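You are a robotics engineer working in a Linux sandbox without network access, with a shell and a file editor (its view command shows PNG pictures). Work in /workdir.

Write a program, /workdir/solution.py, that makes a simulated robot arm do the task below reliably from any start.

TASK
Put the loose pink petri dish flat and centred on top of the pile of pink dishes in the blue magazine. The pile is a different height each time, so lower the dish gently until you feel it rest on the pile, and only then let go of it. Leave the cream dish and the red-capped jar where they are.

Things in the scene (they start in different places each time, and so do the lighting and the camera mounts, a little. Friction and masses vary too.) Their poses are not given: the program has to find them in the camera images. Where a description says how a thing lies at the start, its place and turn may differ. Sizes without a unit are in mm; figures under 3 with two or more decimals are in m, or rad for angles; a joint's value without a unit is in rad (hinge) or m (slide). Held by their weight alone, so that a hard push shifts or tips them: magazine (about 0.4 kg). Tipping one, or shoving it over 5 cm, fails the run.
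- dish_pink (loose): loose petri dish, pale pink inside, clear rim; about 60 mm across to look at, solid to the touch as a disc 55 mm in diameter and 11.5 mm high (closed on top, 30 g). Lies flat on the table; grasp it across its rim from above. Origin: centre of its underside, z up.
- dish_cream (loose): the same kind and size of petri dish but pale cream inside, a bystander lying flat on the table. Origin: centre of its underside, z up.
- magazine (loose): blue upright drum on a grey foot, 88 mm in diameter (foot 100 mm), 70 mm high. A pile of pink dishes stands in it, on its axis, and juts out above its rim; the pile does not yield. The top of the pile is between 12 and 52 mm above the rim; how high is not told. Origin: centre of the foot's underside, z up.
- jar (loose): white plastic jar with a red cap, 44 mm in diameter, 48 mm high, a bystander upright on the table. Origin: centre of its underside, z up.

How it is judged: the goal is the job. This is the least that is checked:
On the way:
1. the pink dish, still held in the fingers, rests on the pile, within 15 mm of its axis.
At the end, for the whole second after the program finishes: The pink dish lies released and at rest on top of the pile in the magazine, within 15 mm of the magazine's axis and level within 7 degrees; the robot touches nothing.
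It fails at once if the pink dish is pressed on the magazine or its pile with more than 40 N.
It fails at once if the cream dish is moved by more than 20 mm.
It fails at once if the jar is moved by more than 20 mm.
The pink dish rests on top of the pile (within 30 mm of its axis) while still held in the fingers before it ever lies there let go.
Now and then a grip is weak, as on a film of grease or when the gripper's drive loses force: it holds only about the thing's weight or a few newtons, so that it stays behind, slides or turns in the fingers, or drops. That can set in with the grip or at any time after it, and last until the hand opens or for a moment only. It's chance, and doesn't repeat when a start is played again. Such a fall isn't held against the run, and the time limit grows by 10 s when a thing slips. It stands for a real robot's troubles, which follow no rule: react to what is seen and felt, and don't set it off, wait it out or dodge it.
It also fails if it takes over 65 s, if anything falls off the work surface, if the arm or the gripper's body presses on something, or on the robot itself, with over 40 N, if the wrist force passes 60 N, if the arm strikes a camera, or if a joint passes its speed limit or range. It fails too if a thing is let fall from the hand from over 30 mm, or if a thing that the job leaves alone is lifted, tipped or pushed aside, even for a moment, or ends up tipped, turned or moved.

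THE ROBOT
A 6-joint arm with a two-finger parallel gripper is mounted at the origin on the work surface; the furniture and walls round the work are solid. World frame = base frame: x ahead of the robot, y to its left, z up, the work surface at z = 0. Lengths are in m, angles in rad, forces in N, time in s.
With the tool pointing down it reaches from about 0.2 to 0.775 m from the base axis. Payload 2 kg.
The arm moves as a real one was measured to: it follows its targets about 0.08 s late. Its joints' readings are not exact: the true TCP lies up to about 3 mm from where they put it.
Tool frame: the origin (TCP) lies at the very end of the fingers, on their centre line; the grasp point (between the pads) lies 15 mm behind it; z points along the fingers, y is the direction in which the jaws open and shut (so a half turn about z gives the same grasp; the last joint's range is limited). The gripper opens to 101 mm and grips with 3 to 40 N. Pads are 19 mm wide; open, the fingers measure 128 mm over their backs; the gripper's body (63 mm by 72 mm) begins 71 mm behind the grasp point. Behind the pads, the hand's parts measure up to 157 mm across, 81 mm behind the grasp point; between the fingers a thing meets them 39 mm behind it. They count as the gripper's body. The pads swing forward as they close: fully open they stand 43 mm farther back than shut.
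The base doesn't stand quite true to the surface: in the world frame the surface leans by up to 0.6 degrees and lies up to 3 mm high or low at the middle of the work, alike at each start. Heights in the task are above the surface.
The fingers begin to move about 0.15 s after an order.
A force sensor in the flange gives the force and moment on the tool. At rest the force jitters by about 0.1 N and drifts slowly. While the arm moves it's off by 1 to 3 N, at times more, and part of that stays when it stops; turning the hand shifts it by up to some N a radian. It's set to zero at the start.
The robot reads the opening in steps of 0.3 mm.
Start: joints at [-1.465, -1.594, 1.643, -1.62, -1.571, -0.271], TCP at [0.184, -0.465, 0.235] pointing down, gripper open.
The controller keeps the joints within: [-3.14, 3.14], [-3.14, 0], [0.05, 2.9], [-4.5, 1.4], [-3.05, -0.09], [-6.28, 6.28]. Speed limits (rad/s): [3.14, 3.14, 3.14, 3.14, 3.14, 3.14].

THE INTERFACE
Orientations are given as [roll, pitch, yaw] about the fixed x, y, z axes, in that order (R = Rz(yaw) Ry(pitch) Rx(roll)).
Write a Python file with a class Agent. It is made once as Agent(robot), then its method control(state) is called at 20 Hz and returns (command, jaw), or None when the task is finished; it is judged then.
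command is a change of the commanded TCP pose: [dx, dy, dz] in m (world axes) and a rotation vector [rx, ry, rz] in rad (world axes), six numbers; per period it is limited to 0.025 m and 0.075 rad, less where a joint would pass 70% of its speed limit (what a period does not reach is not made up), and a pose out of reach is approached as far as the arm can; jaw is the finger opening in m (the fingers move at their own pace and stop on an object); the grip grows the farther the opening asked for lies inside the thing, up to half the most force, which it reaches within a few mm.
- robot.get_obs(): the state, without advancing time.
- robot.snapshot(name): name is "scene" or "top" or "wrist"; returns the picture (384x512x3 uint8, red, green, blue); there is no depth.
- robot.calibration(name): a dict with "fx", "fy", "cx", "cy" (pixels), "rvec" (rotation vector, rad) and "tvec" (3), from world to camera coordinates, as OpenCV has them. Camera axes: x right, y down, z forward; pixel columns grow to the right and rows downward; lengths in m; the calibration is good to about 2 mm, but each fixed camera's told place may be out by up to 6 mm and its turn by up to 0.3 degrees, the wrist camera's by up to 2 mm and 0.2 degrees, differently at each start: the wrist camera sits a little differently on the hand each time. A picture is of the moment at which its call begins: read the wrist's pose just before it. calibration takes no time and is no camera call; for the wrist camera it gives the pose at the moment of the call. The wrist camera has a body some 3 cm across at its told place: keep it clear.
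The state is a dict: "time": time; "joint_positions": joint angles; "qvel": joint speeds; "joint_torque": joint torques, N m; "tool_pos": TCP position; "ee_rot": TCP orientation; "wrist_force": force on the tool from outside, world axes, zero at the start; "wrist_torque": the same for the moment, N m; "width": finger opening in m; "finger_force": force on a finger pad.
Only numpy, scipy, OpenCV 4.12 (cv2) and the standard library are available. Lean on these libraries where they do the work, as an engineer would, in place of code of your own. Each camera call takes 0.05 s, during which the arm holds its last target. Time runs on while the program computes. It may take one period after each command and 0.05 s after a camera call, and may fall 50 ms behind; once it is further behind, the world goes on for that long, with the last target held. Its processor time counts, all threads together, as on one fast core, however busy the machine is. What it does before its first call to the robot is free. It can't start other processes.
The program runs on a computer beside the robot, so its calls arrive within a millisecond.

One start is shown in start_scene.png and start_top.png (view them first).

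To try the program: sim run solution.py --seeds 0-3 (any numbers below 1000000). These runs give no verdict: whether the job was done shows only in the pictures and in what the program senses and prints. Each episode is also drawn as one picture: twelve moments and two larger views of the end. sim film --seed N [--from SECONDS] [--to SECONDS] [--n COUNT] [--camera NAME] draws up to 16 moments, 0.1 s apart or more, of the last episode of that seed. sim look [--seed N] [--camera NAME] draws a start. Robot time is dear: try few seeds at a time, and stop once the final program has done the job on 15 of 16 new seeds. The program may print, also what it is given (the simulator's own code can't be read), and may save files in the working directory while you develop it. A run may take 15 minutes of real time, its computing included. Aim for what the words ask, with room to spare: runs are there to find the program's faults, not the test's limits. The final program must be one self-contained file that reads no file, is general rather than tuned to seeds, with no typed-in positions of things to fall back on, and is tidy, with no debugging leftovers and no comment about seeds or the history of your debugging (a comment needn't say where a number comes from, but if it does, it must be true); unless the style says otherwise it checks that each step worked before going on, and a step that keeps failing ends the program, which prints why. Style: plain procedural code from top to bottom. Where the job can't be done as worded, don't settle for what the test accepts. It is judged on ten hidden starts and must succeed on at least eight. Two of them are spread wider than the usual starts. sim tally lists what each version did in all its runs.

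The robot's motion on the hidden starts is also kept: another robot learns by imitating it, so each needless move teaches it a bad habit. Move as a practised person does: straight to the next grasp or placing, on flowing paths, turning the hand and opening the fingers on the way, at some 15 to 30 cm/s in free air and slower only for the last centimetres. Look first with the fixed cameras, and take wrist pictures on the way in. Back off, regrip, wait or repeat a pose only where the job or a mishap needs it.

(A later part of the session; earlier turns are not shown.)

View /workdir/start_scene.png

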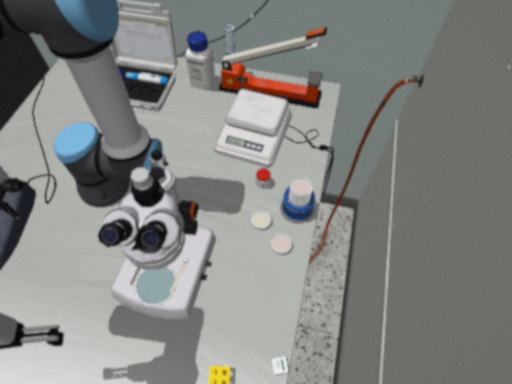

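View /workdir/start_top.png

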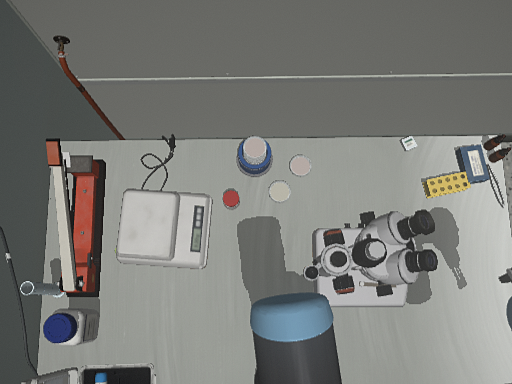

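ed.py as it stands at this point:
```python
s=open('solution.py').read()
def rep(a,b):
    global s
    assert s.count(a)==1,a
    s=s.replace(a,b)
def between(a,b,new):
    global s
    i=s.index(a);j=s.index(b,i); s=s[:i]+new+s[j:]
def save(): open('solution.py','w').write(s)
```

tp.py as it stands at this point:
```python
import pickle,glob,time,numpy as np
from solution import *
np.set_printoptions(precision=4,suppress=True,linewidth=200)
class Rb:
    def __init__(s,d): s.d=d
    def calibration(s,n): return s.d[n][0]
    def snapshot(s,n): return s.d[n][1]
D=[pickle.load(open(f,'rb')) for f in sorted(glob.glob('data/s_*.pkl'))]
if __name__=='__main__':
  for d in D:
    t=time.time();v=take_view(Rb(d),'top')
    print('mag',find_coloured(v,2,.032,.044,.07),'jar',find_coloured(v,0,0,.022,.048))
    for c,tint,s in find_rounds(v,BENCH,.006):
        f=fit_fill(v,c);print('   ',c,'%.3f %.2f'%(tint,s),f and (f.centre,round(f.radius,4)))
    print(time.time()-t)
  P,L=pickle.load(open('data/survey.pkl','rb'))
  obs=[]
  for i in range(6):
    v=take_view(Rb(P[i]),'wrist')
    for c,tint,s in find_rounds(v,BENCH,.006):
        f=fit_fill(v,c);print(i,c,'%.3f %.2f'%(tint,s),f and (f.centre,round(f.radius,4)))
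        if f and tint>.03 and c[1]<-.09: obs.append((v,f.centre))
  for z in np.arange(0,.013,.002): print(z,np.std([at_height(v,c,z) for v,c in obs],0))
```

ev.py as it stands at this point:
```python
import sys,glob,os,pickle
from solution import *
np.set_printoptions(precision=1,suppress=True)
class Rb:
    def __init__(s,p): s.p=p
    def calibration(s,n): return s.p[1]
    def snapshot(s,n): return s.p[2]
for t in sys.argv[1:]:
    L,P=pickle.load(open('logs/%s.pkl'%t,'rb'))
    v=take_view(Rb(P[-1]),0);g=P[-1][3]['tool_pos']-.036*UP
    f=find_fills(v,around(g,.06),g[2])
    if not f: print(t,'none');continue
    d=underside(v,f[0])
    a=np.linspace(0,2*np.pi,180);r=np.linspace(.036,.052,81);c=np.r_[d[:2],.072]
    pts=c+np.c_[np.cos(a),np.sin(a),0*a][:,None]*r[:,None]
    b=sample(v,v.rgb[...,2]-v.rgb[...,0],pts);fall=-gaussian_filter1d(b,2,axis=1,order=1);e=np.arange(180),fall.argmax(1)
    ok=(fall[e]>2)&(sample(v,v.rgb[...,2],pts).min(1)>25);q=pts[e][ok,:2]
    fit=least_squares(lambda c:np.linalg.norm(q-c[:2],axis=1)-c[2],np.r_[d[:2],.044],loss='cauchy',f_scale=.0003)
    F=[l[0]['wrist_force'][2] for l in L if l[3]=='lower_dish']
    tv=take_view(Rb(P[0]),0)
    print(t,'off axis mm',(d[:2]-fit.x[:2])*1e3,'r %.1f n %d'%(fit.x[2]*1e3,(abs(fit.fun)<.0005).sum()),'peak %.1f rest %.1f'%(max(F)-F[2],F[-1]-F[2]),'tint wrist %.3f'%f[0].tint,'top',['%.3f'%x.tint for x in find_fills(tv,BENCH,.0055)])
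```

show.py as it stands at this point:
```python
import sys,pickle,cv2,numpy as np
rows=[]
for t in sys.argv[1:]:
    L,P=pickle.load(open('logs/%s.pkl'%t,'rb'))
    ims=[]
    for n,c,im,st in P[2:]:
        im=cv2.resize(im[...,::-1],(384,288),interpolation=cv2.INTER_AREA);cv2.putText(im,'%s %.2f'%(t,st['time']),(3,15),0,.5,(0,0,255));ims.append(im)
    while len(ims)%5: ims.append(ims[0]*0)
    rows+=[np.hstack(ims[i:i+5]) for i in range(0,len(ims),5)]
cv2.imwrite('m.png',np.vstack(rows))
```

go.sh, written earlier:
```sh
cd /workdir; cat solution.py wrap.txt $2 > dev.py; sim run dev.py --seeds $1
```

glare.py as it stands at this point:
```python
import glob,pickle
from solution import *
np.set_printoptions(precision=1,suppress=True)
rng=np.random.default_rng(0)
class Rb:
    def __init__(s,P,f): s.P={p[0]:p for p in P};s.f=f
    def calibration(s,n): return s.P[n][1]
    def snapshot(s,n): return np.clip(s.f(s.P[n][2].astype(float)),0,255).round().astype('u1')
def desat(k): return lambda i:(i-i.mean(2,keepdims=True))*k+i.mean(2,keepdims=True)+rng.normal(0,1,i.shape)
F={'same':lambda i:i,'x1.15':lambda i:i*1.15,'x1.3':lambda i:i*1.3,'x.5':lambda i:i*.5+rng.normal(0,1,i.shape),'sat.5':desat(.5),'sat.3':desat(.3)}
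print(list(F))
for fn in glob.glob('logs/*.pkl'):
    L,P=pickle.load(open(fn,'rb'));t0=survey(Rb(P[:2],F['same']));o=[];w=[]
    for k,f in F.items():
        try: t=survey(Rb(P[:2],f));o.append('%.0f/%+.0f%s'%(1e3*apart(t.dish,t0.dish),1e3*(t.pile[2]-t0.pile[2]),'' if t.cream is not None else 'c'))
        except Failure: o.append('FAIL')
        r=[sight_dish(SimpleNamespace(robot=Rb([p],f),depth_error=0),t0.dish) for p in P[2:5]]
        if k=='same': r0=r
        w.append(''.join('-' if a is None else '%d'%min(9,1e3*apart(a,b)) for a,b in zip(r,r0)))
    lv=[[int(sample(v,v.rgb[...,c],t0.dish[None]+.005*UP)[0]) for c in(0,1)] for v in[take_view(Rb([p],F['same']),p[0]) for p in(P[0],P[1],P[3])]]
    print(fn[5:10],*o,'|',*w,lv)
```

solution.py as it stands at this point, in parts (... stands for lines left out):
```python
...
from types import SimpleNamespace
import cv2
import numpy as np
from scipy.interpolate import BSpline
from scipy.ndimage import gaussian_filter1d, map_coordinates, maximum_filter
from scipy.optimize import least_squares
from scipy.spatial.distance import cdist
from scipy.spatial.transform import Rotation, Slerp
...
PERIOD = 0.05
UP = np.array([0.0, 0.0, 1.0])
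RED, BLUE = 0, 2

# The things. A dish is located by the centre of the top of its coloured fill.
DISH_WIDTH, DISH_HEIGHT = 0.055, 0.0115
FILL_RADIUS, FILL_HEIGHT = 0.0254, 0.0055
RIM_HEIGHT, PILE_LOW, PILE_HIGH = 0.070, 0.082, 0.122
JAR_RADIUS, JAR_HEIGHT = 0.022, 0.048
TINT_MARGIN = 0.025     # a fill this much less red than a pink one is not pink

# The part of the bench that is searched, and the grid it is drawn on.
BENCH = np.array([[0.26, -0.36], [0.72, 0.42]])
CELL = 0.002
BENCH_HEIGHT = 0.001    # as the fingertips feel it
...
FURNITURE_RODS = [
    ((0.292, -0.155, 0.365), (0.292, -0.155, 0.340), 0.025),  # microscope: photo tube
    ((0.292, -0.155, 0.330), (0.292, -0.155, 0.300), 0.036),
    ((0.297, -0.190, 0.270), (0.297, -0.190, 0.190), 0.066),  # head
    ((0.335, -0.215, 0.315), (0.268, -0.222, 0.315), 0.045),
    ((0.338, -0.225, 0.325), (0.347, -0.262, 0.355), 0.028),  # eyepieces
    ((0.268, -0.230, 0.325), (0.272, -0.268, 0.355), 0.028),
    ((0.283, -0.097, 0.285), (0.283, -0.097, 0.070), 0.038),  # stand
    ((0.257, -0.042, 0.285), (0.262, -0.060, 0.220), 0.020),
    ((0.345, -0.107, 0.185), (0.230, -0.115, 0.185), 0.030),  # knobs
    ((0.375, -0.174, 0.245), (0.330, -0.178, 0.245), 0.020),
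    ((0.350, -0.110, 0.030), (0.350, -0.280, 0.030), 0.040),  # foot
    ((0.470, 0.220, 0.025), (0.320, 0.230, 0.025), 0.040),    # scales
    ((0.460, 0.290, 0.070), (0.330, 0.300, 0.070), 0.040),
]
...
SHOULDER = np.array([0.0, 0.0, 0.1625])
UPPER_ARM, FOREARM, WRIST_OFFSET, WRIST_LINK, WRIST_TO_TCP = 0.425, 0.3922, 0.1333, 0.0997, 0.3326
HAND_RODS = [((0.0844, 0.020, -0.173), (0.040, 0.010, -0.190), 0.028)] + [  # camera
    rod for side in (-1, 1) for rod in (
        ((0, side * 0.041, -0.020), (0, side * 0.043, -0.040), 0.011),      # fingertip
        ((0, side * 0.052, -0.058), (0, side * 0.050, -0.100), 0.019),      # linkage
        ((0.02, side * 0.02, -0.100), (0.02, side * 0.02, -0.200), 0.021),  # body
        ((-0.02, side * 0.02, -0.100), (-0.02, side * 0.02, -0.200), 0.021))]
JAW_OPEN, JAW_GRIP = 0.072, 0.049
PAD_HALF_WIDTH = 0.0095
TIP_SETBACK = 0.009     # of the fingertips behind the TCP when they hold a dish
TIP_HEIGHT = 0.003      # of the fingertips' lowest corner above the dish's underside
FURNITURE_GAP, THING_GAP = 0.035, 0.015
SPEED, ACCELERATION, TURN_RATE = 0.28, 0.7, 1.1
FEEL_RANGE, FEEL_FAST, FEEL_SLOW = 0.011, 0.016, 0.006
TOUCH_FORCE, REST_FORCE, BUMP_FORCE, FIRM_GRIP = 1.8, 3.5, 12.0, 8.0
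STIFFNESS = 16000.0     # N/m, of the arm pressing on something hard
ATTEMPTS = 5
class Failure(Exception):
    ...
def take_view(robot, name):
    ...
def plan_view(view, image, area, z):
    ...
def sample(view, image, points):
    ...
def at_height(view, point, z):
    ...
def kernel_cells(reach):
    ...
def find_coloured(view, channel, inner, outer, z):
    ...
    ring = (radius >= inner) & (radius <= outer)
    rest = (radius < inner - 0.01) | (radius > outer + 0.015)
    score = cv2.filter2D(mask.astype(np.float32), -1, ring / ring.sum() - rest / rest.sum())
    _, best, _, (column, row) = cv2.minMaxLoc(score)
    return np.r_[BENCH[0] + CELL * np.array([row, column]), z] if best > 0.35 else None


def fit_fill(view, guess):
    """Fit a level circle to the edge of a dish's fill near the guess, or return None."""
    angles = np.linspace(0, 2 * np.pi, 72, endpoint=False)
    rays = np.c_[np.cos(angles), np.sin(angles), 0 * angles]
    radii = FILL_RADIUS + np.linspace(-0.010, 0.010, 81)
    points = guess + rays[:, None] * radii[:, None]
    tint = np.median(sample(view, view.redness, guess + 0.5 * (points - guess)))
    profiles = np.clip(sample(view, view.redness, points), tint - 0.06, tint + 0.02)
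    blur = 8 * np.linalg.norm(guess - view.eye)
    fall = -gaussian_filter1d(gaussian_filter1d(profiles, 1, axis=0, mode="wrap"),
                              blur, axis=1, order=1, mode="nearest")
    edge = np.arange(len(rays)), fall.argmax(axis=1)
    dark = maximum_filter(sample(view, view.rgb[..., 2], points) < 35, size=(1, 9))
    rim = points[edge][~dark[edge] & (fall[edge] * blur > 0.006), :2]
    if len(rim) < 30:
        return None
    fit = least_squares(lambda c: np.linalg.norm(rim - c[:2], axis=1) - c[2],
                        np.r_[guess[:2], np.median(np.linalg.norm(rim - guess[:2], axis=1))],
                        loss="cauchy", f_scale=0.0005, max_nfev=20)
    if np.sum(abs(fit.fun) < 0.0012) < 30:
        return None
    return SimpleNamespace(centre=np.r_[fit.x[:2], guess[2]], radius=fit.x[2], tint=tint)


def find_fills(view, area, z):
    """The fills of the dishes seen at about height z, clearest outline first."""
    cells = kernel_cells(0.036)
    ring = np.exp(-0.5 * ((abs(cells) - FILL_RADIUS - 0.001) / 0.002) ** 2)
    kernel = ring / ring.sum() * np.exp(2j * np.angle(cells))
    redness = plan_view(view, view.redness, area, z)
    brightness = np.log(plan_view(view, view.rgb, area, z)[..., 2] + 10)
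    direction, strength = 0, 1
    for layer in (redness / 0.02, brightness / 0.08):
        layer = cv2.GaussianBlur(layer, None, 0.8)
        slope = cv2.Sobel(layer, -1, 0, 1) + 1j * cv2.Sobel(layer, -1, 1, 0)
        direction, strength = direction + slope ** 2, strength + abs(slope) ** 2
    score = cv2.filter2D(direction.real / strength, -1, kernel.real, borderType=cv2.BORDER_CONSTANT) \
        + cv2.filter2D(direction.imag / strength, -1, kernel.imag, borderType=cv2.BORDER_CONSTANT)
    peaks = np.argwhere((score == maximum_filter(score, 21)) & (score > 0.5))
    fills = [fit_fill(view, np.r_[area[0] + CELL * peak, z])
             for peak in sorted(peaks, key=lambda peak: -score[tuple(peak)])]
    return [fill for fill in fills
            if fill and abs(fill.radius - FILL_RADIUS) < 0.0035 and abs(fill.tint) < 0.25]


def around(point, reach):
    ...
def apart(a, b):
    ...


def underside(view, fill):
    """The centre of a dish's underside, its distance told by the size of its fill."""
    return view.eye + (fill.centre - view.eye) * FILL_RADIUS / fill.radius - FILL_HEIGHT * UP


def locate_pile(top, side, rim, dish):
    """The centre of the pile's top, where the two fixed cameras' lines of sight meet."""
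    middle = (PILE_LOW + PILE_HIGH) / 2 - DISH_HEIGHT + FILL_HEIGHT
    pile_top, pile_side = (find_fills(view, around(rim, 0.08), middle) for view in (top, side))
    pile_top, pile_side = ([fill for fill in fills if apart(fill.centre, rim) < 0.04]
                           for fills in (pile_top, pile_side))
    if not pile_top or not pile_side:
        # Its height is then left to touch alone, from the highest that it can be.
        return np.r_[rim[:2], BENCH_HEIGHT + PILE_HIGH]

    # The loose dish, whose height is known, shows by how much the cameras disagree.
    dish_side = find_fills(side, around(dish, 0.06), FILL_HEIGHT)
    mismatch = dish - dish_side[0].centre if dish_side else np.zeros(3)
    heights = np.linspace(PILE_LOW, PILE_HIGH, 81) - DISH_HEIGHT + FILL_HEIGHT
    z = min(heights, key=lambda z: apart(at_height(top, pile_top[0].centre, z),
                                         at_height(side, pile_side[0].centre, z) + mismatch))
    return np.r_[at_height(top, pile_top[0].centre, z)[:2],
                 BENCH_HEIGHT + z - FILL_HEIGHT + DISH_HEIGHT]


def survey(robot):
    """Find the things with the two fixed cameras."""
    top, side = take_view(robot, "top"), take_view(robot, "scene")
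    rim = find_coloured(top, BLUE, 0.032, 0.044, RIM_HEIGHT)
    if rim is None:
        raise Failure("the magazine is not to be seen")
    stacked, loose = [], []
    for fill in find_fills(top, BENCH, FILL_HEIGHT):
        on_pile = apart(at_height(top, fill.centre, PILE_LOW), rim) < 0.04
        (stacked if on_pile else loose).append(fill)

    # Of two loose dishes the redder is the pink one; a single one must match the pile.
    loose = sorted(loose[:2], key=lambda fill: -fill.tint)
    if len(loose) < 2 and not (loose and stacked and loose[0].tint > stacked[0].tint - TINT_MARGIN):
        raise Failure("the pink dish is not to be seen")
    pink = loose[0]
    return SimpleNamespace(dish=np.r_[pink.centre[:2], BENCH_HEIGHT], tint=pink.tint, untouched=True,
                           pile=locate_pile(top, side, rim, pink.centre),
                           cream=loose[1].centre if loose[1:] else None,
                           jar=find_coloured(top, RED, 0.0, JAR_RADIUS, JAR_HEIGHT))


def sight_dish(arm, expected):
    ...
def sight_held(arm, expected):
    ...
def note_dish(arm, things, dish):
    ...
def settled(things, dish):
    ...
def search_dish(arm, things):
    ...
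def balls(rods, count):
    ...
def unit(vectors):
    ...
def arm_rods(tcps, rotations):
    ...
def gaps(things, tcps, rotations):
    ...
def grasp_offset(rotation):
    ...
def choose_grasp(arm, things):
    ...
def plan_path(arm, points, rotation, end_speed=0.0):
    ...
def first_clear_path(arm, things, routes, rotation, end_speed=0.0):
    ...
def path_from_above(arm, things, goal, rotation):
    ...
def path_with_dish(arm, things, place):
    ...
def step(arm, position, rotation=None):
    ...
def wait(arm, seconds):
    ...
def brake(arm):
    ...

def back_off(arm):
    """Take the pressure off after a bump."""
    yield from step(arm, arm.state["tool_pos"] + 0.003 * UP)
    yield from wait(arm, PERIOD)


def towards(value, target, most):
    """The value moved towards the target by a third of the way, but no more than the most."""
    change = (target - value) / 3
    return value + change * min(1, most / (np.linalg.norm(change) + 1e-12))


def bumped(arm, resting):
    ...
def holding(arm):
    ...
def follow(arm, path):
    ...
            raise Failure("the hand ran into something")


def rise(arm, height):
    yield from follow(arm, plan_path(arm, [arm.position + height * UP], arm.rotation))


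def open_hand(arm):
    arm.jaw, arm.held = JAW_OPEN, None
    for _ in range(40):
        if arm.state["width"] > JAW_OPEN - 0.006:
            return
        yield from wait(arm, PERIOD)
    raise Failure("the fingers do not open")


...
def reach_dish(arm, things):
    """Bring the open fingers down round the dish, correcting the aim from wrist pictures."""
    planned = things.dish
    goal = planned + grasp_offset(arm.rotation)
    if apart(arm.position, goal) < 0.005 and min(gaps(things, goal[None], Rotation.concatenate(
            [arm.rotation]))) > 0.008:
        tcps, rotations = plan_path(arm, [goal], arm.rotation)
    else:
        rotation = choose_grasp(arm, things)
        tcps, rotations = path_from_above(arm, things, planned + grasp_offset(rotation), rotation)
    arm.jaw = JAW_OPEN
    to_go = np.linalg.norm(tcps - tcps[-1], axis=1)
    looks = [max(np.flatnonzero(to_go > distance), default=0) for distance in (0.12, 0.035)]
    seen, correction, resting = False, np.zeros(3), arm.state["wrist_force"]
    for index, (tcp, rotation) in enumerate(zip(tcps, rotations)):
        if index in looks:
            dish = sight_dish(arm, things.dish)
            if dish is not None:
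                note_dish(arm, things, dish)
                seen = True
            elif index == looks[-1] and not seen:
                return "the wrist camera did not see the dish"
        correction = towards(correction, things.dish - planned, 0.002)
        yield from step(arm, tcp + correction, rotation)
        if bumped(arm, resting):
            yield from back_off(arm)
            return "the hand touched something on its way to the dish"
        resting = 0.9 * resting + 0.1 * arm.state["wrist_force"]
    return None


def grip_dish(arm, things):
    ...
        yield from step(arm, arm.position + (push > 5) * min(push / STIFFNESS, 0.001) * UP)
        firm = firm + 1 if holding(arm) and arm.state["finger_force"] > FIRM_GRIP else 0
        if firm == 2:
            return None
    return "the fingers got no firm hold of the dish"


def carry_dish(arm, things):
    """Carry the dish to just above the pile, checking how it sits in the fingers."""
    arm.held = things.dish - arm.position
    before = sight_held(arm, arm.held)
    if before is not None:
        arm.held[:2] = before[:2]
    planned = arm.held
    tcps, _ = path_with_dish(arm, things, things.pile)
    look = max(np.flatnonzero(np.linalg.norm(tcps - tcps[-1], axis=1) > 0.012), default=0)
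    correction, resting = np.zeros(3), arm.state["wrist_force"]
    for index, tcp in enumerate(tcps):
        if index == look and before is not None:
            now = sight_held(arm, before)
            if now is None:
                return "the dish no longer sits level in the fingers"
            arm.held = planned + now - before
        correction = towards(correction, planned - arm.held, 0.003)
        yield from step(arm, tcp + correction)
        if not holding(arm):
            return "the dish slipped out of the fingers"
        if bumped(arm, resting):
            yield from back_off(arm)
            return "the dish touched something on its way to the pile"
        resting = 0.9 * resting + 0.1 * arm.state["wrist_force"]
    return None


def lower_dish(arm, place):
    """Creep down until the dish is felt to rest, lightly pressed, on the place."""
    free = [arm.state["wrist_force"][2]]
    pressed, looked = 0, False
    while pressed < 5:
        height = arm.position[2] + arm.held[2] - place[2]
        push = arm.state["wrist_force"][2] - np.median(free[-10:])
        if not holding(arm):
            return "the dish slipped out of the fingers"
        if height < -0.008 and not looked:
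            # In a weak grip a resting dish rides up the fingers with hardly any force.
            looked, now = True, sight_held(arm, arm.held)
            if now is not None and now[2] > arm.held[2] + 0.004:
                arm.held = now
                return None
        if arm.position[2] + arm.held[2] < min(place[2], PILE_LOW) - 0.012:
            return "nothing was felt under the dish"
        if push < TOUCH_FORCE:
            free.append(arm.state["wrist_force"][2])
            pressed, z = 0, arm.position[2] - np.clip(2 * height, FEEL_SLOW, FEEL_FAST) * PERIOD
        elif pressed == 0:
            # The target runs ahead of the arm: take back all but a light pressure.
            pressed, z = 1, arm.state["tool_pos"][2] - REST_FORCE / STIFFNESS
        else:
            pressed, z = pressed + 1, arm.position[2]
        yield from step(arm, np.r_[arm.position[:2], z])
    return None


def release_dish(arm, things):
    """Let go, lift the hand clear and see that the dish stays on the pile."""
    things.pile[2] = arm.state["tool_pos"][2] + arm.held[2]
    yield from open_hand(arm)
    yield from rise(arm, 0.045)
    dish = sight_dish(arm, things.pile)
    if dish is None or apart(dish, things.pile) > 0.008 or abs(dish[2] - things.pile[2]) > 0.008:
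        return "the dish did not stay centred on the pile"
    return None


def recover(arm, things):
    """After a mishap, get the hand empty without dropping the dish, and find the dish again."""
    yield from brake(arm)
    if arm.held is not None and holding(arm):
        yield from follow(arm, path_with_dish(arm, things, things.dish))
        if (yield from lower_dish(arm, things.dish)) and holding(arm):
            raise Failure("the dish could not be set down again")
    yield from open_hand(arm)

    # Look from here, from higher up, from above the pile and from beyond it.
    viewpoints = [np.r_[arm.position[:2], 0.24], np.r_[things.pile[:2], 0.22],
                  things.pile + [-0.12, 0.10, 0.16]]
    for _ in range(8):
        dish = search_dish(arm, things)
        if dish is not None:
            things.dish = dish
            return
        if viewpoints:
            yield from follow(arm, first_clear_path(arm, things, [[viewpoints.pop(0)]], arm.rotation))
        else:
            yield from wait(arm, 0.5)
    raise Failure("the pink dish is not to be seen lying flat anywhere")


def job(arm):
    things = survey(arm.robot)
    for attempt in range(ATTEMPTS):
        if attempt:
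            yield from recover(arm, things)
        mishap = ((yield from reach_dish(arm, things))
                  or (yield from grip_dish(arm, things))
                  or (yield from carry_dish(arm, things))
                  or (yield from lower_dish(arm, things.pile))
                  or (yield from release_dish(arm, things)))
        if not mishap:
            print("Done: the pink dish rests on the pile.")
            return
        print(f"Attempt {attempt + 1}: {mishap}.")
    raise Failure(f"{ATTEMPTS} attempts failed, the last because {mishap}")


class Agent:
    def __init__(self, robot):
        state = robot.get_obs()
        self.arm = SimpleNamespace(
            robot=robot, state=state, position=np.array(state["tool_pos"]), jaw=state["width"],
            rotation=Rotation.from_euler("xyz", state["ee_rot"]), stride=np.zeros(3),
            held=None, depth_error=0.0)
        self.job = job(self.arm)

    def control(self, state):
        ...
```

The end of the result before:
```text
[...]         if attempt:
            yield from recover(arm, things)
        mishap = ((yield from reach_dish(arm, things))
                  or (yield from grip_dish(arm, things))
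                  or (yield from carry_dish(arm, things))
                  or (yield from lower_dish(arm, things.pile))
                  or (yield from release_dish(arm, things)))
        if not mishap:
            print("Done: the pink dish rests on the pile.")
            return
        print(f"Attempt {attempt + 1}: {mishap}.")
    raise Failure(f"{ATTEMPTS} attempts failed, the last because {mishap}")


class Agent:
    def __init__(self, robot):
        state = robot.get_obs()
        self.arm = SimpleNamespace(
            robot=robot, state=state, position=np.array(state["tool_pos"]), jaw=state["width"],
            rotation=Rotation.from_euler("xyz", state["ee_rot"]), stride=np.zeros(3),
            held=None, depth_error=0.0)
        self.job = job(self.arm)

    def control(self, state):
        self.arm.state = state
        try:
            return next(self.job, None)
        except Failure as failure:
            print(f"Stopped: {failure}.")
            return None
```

```bash
cd /workdir; python3 - <<'E'
from ed import *
rep('''> 1.8 * rgb[..., 2 - channel] + 10) \\
        & (rgb[..., channel] > 1.35 *''','''> 1.4 * rgb[..., 2 - channel] + 5) \\
        & (rgb[..., channel] > 1.2 *''')
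between('def fit_fill','def find_fills','''def spokes(centre, radius):
    """Points (spoke, step, xyz) on level spokes that cross a circle."""
    angles = np.linspace(0, 2 * np.pi, 72, endpoint=False)
    rays = np.c_[np.cos(angles), np.sin(angles), 0 * angles]
    return centre + rays[:, None] * (radius + np.linspace(-0.010, 0.010, 81))[:, None]


def fit_circle(edge, guess):
    """The level circle that most of the edge points lie on, or None."""
    if len(edge) < 30:
        return None
    start = np.r_[guess[:2], np.median(np.linalg.norm(edge - guess, axis=1))]
    fit = least_squares(lambda c: np.linalg.norm(edge[:, :2] - c[:2], axis=1) - c[2], start,
                        loss="cauchy", f_scale=0.0005, max_nfev=20)
    if np.sum(abs(fit.fun) < 0.0012) < 30:
        return None
    return SimpleNamespace(centre=np.r_[fit.x[:2], guess[2]], radius=fit.x[2])


def fit_fill(view, guess):
    """The circle and the tint of a dish's fill near the guess, or None."""
    points = spokes(guess, FILL_RADIUS)
    tint = np.median(sample(view, view.redness, (guess + points) / 2))
    profiles = np.clip(sample(view, view.redness, points), tint - 0.06, tint + 0.02)
    blur = 8 * np.linalg.norm(guess - view.eye)
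    fall = -gaussian_filter1d(gaussian_filter1d(profiles, 1, axis=0, mode="wrap"),
                              blur, axis=1, order=1, mode="nearest")
    edge = np.arange(len(points)), fall.argmax(axis=1)
    at_finger = maximum_filter(sample(view, view.rgb[..., BLUE], points) < 35, size=(1, 9))
    fill = fit_circle(points[edge][~at_finger[edge] & (fall[edge] * blur > 0.006)], guess)
    if fill:
        fill.tint = tint
    return fill


def fit_rim(view, guess):
    """The centre of the outer edge of the magazine's blue rim, or None."""
    points = spokes(guess, RIM_RADIUS)
    blueness = sample(view, view.rgb[..., BLUE] - view.rgb[..., RED], points)
    steepest = gaussian_filter1d(blueness, 4, axis=1, order=1, mode="nearest").argmin(axis=1)
    rim = fit_circle(points[np.arange(len(points)), steepest], guess)
    return rim.centre if rim else None


''')
rep('RIM_HEIGHT, PILE_LOW, PILE_HIGH = 0.070, 0.082, 0.122','RIM_RADIUS, RIM_HEIGHT = 0.044, 0.070\nPILE_LOW, PILE_HIGH = 0.082, 0.122')
rep('BLUE, 0.032, 0.044,','BLUE, 0.032, RIM_RADIUS,')
save()
E
cat > ph.py <<'E'
exec(open('glare.py').read().split('print(list(F))')[0])
for fn in glob.glob('logs/*.pkl'):
    L,P=pickle.load(open(fn,'rb'))
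    zg=[l for l in L if l[3]=='carry_dish'][0][0]['tool_pos'][2]; zc=[l for l in L if l[3]=='lower_dish'][-1][0]['tool_pos'][2]
    true=zc-zg;o=[]
    for k,f in list(F.items())[:5]:
        top,side=(take_view(Rb(P[:2],f),n) for n in('top','scene'))
        r0=find_coloured(top,BLUE,.032,.044,.07)
        if r0 is None: o.append('nomag');continue
        r=fit_rim(top,r0);pt=find_fills(top,around(r0,.08),.096)
        if r is None or not pt: o.append('none');continue
        z=min(np.arange(.05,.14,.0005),key=lambda z:apart(at_height(top,pt[0].centre,z),r))
        try: s=survey(Rb(P[:2],f)).pile[2]-.001
        except Failure: s=np.nan
        o.append('%+5.1f(%.1f) %+5.1f'%(1e3*(z+.006-true),1e3*apart(at_height(top,pt[0].centre,z),r),1e3*(s-true)))
    print(fn[5:10],'%5.1f'%(true*1e3),' | '.join(o))
E
python3 ph.py
```

```bash
cd /workdir; mkdir -p looks; for s in $(seq 500 549); do for c in top; do f=$(sim look --seed $s --camera $c | awk '{print $2}'); cp $f looks/${c}_$s.png; done; done; ls looks | wc -l
```

```text
07086  95.3  +4.7(0.2)  +0.2 |  +5.2(0.3)  +0.2 |  +1.2(0.1)  +nan |  +4.7(0.1)  +1.2 |  +6.2(0.3)  -0.3
36664 114.2  +1.8(0.2)  +4.8 |  +2.3(0.3)  +7.8 |  +4.3(0.3) -32.2 |  +2.3(0.3) -32.2 |  +2.8(0.7)  +7.8
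81005 106.3  +2.7(0.2)  +2.7 |  +2.7(0.2)  +2.7 |  +4.2(0.2) -24.3 |  +2.7(0.1)  +1.7 |  +4.2(0.1)  +1.2
38694  86.1  +2.4(0.1)  -0.1 |  +2.4(0.0)  -0.1 |  +6.4(0.4)  +0.4 |  +3.9(0.0)  +0.4 |  +6.9(0.1)  -2.6
14651  94.0  +3.5(0.0)  -0.0 |  +3.5(0.0)  +0.5 |  +3.5(0.1) -12.0 |  +3.0(0.1)  -0.0 |  +7.5(0.3)  -3.0
49201 121.2  -2.7(0.1)  -3.7 |  -2.7(0.1)  -4.2 |  -1.2(0.2)  +0.8 |  -2.2(0.1)  -4.2 |  -1.7(0.3)  +0.8
90108 104.6  +4.9(0.2)  +0.4 |  +4.9(0.3) -20.6 |  +7.9(0.0)  +nan |  +5.4(0.2)  +7.9 |  +8.9(0.1) +17.4
10101 110.3  +1.7(0.3)  +1.7 |  +1.7(0.3)  +2.2 |  +3.7(0.2) -20.8 |  +3.2(0.2)  +2.7 |  +2.7(0.5)  -0.3
15651 120.9  +1.6(0.2)  +0.6 |  +1.6(0.2)  +1.1 |  +1.6(0.2)  +1.1 |  +2.1(0.3)  +0.6 | nomag
81924  84.5  +7.5(0.4)  -0.5 |  +8.5(0.3)  -0.5 | none |  +7.0(0.1)  -0.0 | +14.5(0.8)  -2.5
76378  86.4  +7.1(0.1)  +1.1 |  +8.1(0.2)  +1.1 |  +6.6(0.2)  +nan |  +7.6(0.1)  +1.1 |  +9.1(0.3)  +1.6
77514 102.4  +4.1(0.1)  +1.6 |  +4.6(0.1)  +7.1 | none |  +4.6(0.1)  +2.1 |  +6.1(0.3) +19.6
90087  93.0  +5.5(0.2)  +1.0 |  +4.5(0.4) +29.0 | none |  +5.0(0.3)  +1.5 |  +9.5(0.3) -11.0
01233  84.7  +4.3(0.1)  -0.2 |  +4.3(0.0)  -0.7 |  +5.3(0.2)  -2.7 |  +3.8(0.1)  -0.2 |  +7.3(0.4)  -1.7
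```

```text
50
```

```bash
cd /workdir; python3 - <<'E'
from ed import *
between('def locate_pile','def survey','''def locate_pile(top, side, rim, dish):
    """The centre of the pile's top. In doubt its height errs upwards and is left to touch."""
    heights = np.linspace(PILE_LOW, PILE_HIGH, 81) - DISH_HEIGHT + FILL_HEIGHT
    from_top, from_side = ([fill.centre for fill in find_fills(view, around(rim, 0.08), heights.mean())
                            if apart(fill.centre, rim) < 0.04] for view in (top, side))
    axis = fit_rim(top, rim)
    if axis is None or not from_top:
        return np.r_[rim[:2], BENCH_HEIGHT + PILE_HIGH]

    # Where the top camera's line of sight meets the axis: sure, but some mm too high.
    z = min(heights, key=lambda z: apart(at_height(top, from_top[0], z), axis))

    # Where both cameras' lines of sight meet: finer, but misled by glare. The loose
    # dish, whose height is known, shows by how much the cameras disagree.
    dish_from_side = find_fills(side, around(dish, 0.06), FILL_HEIGHT)
    if from_side and dish_from_side:
        mismatch = dish - dish_from_side[0].centre
        finer = min(heights, key=lambda z: apart(at_height(top, from_top[0], z),
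                                                 at_height(side, from_side[0], z) + mismatch))
        if -0.009 < finer - z < 0:
            z = finer
    return np.r_[at_height(top, from_top[0], z)[:2], BENCH_HEIGHT + z - FILL_HEIGHT + DISH_HEIGHT]


''')
rep('''    if apart(arm.position, goal) < 0.005 and min(gaps(things, goal[None], Rotation.concatenate(
            [arm.rotation]))) > 0.008:
''','''    room = np.min(gaps(things, goal[None], Rotation.concatenate([arm.rotation])))
    if apart(arm.position, goal) < 0.005 and room > THING_GAP / 2:
''')
between('def rise','def open_hand','')
rep('yield from rise(arm, 0.045)','yield from follow(arm, plan_path(arm, [arm.position + 0.045 * UP], arm.rotation))')
rep('''def towards(''','''def last_beyond(tcps, distance):
    """The index of a path's last pose that is still that far from its end."""
    return max(np.flatnonzero(np.linalg.norm(tcps - tcps[-1], axis=1) > distance), default=0)


def towards(''')
between('    to_go = np','    seen, correction','    looks = [last_beyond(tcps, 0.10), last_beyond(tcps, 0.03)]\n')
rep('look = max(np.flatnonzero(np.linalg.norm(tcps - tcps[-1], axis=1) > 0.012), default=0)','look = last_beyond(tcps, 0.012)')
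rep('''        state = robot.get_obs()
''','''        state = robot.get_obs()
        # position, rotation and jaw are as commanded; held leads from the TCP to the
        # underside of the dish in the fingers.
''')
save()
E
python3 ph.py | cut -c1-150; cat > lk.py <<'E'
from tp import *
import cv2
c=D[2]['top'][0];o=[]
for f in sorted(glob.glob('looks/top*')):
    im=cv2.imread(f);d={'top':(c,im[...,::-1]),'scene':D[2]['scene']}
    v=take_view(Rb(d),'top');im=im.copy()
    try:
        t=survey(Rb(d))
        for p,col in((t.dish,(255,0,255)),(t.cream,(0,160,0)),(t.jar,(0,0,0)),(t.pile,(255,0,0))):
            if p is None: print(f,'missing');continue
            u=v.matrix@np.r_[p,1];cv2.circle(im,(round(u[0]/u[2]),round(u[1]/u[2])),2,col,-1)
        print(f[-7:-4],'%.3f %.3f %d'%(t.tint,sample(v,cv2.blur(v.redness,(7,7)),t.cream[None])[0],sample(v,v.rgb[...,0],t.dish[None])[0]),end=' | ')
    except Exception as e: print(f,e)
    o.append(im[105:245,160:380])
cv2.imwrite('m.png',np.vstack([np.hstack((o+[o[0]*0]*6)[i:i+8]) for i in range(0,56,8)]))
L,P=pickle.load(open('logs/49201.pkl','rb'))
print();print([(round(l[0]['width']*1e3,1),round(l[0]['finger_force'],1)) for l in L if l[3]=='carry_dish'])
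for n,c,im,st in P[4:6]:
    print(sight_dish(SimpleNamespace(robot=Rb({'wrist':(c,im)}),depth_error=0),st['tool_pos'])-st['tool_pos'])
E
python3 lk.py
```

View /workdir/m.png

```text
07086  95.3  +4.7(0.2)  +0.2 |  +5.2(0.3)  +0.2 |  +1.2(0.1)  +nan |  +4.7(0.1)  +1.2 |  +6.2(0.3)  -0.3
36664 114.2  +1.8(0.2)  +1.8 |  +2.3(0.3)  +2.3 |  +4.3(0.3)  +4.3 |  +2.3(0.3)  +2.3 |  +2.8(0.7)  +3.8
81005 106.3  +2.7(0.2)  +2.7 |  +2.7(0.2)  +2.7 |  +4.2(0.2)  +4.2 |  +2.7(0.1)  +1.7 |  +4.2(0.1)  +1.2
38694  86.1  +2.4(0.1)  -0.1 |  +2.4(0.0)  -0.1 |  +6.4(0.4)  +6.4 |  +3.9(0.0)  +0.4 |  +6.9(0.1)  -2.6
14651  94.0  +3.5(0.0)  -0.0 |  +3.5(0.0)  +0.5 |  +3.5(0.1)  +3.5 |  +3.0(0.1)  -0.0 |  +7.5(0.3)  +7.5
49201 121.2  -2.7(0.1)  -3.7 |  -2.7(0.1)  -4.2 |  -1.2(0.2)  -1.2 |  -2.2(0.1)  -4.2 |  -1.7(0.3)  -0.2
90108 104.6  +4.9(0.2)  +0.4 |  +4.9(0.3)  +4.9 |  +7.9(0.0)  +nan |  +5.4(0.2)  +4.9 |  +8.9(0.1)  +9.9
10101 110.3  +1.7(0.3)  +1.7 |  +1.7(0.3)  +1.7 |  +3.7(0.2)  +3.7 |  +3.2(0.2)  +1.7 |  +2.7(0.5)  -0.3
15651 120.9  +1.6(0.2)  +0.6 |  +1.6(0.2)  +1.1 |  +1.6(0.2)  +1.1 |  +2.1(0.3)  +0.6 | nomag
81924  84.5  +7.5(0.4)  -0.5 |  +8.5(0.3)  -0.5 | none |  +7.0(0.1)  -0.0 | +14.5(0.8)  -2.5
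76378  86.4  +7.1(0.1)  +1.1 |  +8.1(0.2)  +1.1 |  +6.6(0.2)  +nan |  +7.6(0.1)  +1.1 |  +9.1(0.3)  +1.6
77514 102.4  +4.1(0.1)  +1.6 |  +4.6(0.1)  +4.6 | none |  +4.6(0.1)  +2.1 |  +6.1(0.3)  +6.1
90087  93.0  +5.5(0.2)  +1.0 |  +4.5(0.4)  +4.5 | none |  +5.0(0.3)  +1.5 |  +9.5(0.3)  +9.0
01233  84.7  +4.3(0.1)  -0.2 |  +4.3(0.0)  -0.7 |  +5.3(0.2)  +5.3 |  +3.8(0.1)  -0.2 |  +7.3(0.4)  -1.7
500 0.042 0.004 174 | 501 0.030 0.001 212 | 502 0.050 -0.006 202 | 503 0.045 -0.002 170 | 504 0.047 0.003 217 | 505 0.047 0.001 197 | 506 0.064 0.013 201 | 507 0.043 -0.001 215 | 508 0.038 -0.001 193 | 509 0.029 -0.005 199 | 510 0.048 0.008 202 | 511 0.023 -0.007 189 | 512 0.036 -0.002 214 | 513 0.031 -0.003 216 | 514 0.069 0.016 179 | 515 0.055 0.021 196 | looks/top_516.png missing
looks/top_516.png 'NoneType' object is not subscriptable
517 0.035 -0.005 205 | 518 0.058 0.006 187 | 519 0.041 0.007 186 | 520 0.034 -0.005 196 | 521 0.049 0.001 187 | 522 0.062 0.018 199 | 523 0.050 0.010 207 | 524 0.046 -0.001 181 | 525 0.079 0.019 191 | 526 0.045 0.010 201 | 527 0.049 0.004 212 | 528 0.046 0.002 205 | 529 0.027 -0.014 188 | 530 0.030 -0.008 186 | 531 0.025 -0.005 209 | 532 0.038 -0.003 173 | 533 0.034 -0.006 189 | 534 0.031 -0.012 198 | 535 0.046 -0.001 174 | 536 0.048 0.005 210 | 537 0.040 -0.000 176 | 538 0.079 0.043 203 | 539 0.054 0.005 196 | 540 0.038 0.001 206 | 541 0.033 -0.005 200 | 542 0.067 0.012 211 | 543 0.050 0.008 200 | 544 0.058 0.010 183 | 545 0.068 0.017 211 | 546 0.041 -0.007 166 | 547 0.054 0.011 165 | 548 0.039 0.006 224 | 549 0.031 -0.008 206 | 
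[(53.7, 20.5), (53.7, 20.5), (53.7, 20.5), (53.7, 20.5), (53.7, 20.5), (53.7, 20.5), (53.7, 20.5), (53.7, 20.5), (53.7, 20.5), (53.7, 20.5), (53.7, 20.5), (53.7, 20.5), (53.7, 20.5), (54.5, 6.7), (54.8, 3.0), (54.8, 2.3), (53.1, 25.6), (53.1, 25.6), (53.1, 25.6), (53.1, 25.6), (53.1, 25.6), (53.1, 25.6), (53.1, 25.6), (53.1, 25.6), (53.1, 25.6), (53.1, 25.6), (53.1, 25.6), (53.1, 25.6), (53.1, 25.6), (53.1, 25.6), (53.1, 25.6), (53.1, 25.6), (53.1, 25.6), (53.1, 25.6), (53.1, 25.6)]
[0.004  0.0062 0.0022]
[ 0.0039  0.006  -0.0019]
```

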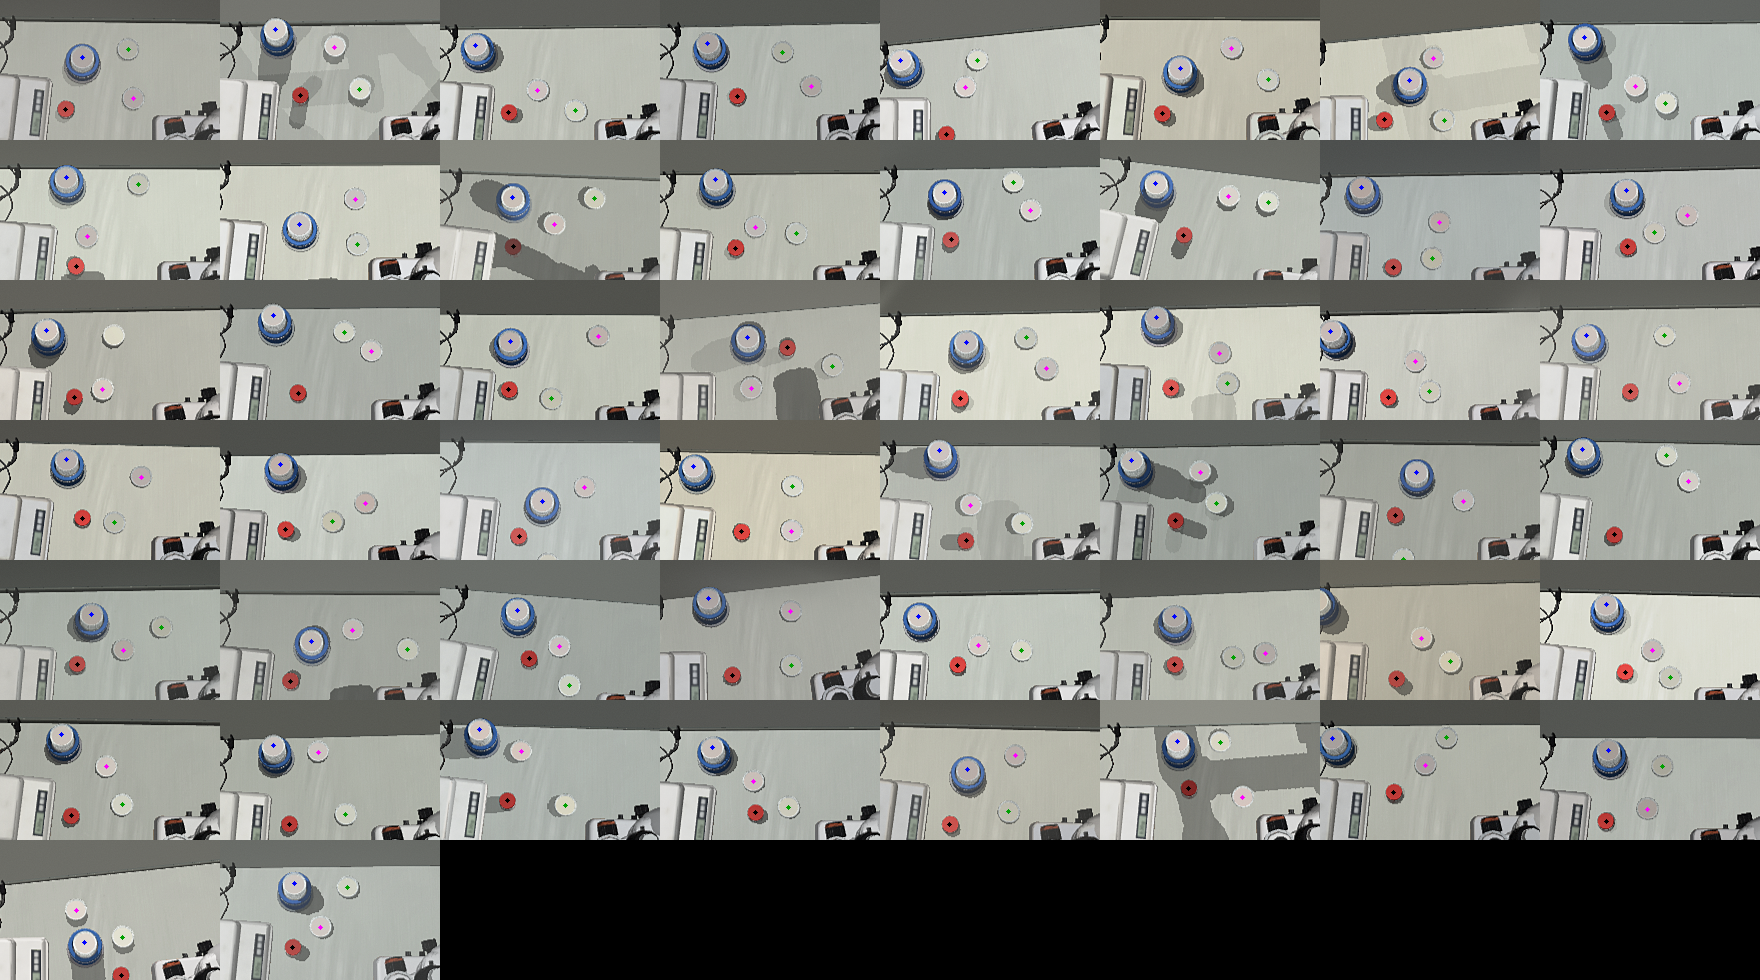

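```bash
cd /workdir; python3 - <<'E'
from ed import *
rep('''def find_fills(view, area, z):
    """The fills of the dishes seen at about height z, clearest outline first."""''','''def find_outlines(view, area, z):
    """The centres of the dish-sized round outlines at about height z, clearest first."""''')
between('    fills = [fit_fill(view, np.r_[area','    return [fill for fill in fills','''    return [np.r_[area[0] + CELL * peak, z]
            for peak in sorted(peaks, key=lambda peak: -score[tuple(peak)])]


def find_fills(view, area, z):
    """The fills of the dishes seen at about height z, clearest first."""
    fills = [fit_fill(view, centre) for centre in find_outlines(view, area, z)]
''')
rep('''def survey(robot):''','''def find_cream(top, rim, pink):
    """The other plain, pale disc, found by its outline since its tint can be the bench's."""
    for centre in find_outlines(top, BENCH, FILL_HEIGHT):
        inside = spokes(centre, 0.012)
        brightness = sample(top, top.rgb[..., RED], inside)
        pale = abs(sample(top, top.redness, inside).mean()) < 0.25
        if pale and brightness.std() < 0.06 * brightness.mean() and apart(centre, pink) > 0.04 \\
                and apart(at_height(top, centre, PILE_LOW), rim) > 0.06:
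            return centre
    return None


def survey(robot):''')
rep('cream=loose[1].centre if loose[1:] else None,','cream=find_cream(top, rim, pink.centre),')
save()
E
cat > lk2.py <<'E'
from tp import *
import cv2
c=D[2]['top'][0];e=[]
for d in [{'top':(c,cv2.imread(f)[...,::-1]),'scene':D[2]['scene']} for f in sorted(glob.glob('looks/top*'))]+D:
    t=survey(Rb(d));v=take_view(Rb(d),'top')
    e.append(None if t.cream is None else round(1e3*min(apart(t.cream,f.centre) for f in find_fills(v,BENCH,FILL_HEIGHT))))
    if e[-1] and e[-1]>5: print(t.cream)
print(e)
E
python3 lk2.py; rm out.txt; for s in 516 519 548; do sh go.sh $s | tee -a out.txt | grep -v printed; done; T=$(awk '$1=="log"{print $2}' out.txt); python3 ev.py $T; python3 show.py $T
```

View /workdir/m.png

```text
[0.56   0.022  0.0055]
[1, 1, 1, 0, 2, 2, 2, 2, 1, 1, 0, 1, 1, 1, 1, 1, 152, 1, 2, 2, 3, 3, 2, 2, 2, 0, 1, 2, 2, 1, 2, 1, 1, 2, 2, 2, 1, 1, 2, 1, 0, 1, 1, 1, 1, 1, 2, 1, 2, 1, 0, 1, 1, 1, 1, 0, 1, 1, 2, 3, 1, 2]
seed 516: ran (10.36 s, 0.11 s of it while the program computed)
  peaks (forces smoothed over 0.04 s; joint_speed as a share of its limit): {'wrist_N': 6.74, 'joint_speed': 0.28}
    log 76080
    pile z err -0.5 dish [0.4271 0.0448 0.001 ] pile [0.5639 0.1865 0.112 ]
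    Done: the pink dish rests on the pile.
    lean/yaw [-20. -98.]
seed 516 drawn, picture: /workdir/pics/film_28_516.png
1 run
seed 519: ran (11.05 s, 0.1 s of it while the program computed)
  peaks (forces smoothed over 0.04 s; joint_speed as a share of its limit): {'wrist_N': 7.32, 'joint_speed': 0.39}
    log 46344
    pile z err -0.6 dish [0.4314 0.0884 0.001 ] pile [0.5468 0.0879 0.095 ]
    Done: the pink dish rests on the pile.
    lean/yaw [ -12. -138.]
seed 519 drawn, picture: /workdir/pics/film_29_519.png
1 run
seed 548: ran (10.02 s, 0.12 s of it while the program computed)
  peaks (forces smoothed over 0.04 s; joint_speed as a share of its limit): {'wrist_N': 6.06, 'joint_speed': 0.21}
    log 04885
    pile z err 0.2 dish [0.5515 0.096  0.001 ] pile [0.4406 0.0823 0.099 ]
    Done: the pink dish rests on the pile.
    lean/yaw [ -0. -38.]
seed 548 drawn, picture: /workdir/pics/film_30_548.png
1 run
76080 off axis mm [-0.2  0.9] r 42.6 n 127 peak 6.8 rest 3.2 tint wrist 0.046 top ['0.057', '0.054']
46344 off axis mm [0.6 0.6] r 42.5 n 134 peak 1.5 rest 1.2 tint wrist 0.043 top ['0.037', '0.041', '0.006']
04885 off axis mm [-2.1  2.7] r 42.4 n 107 peak 6.7 rest 3.9 tint wrist 0.049 top ['0.040', '0.039', '0.007']
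```

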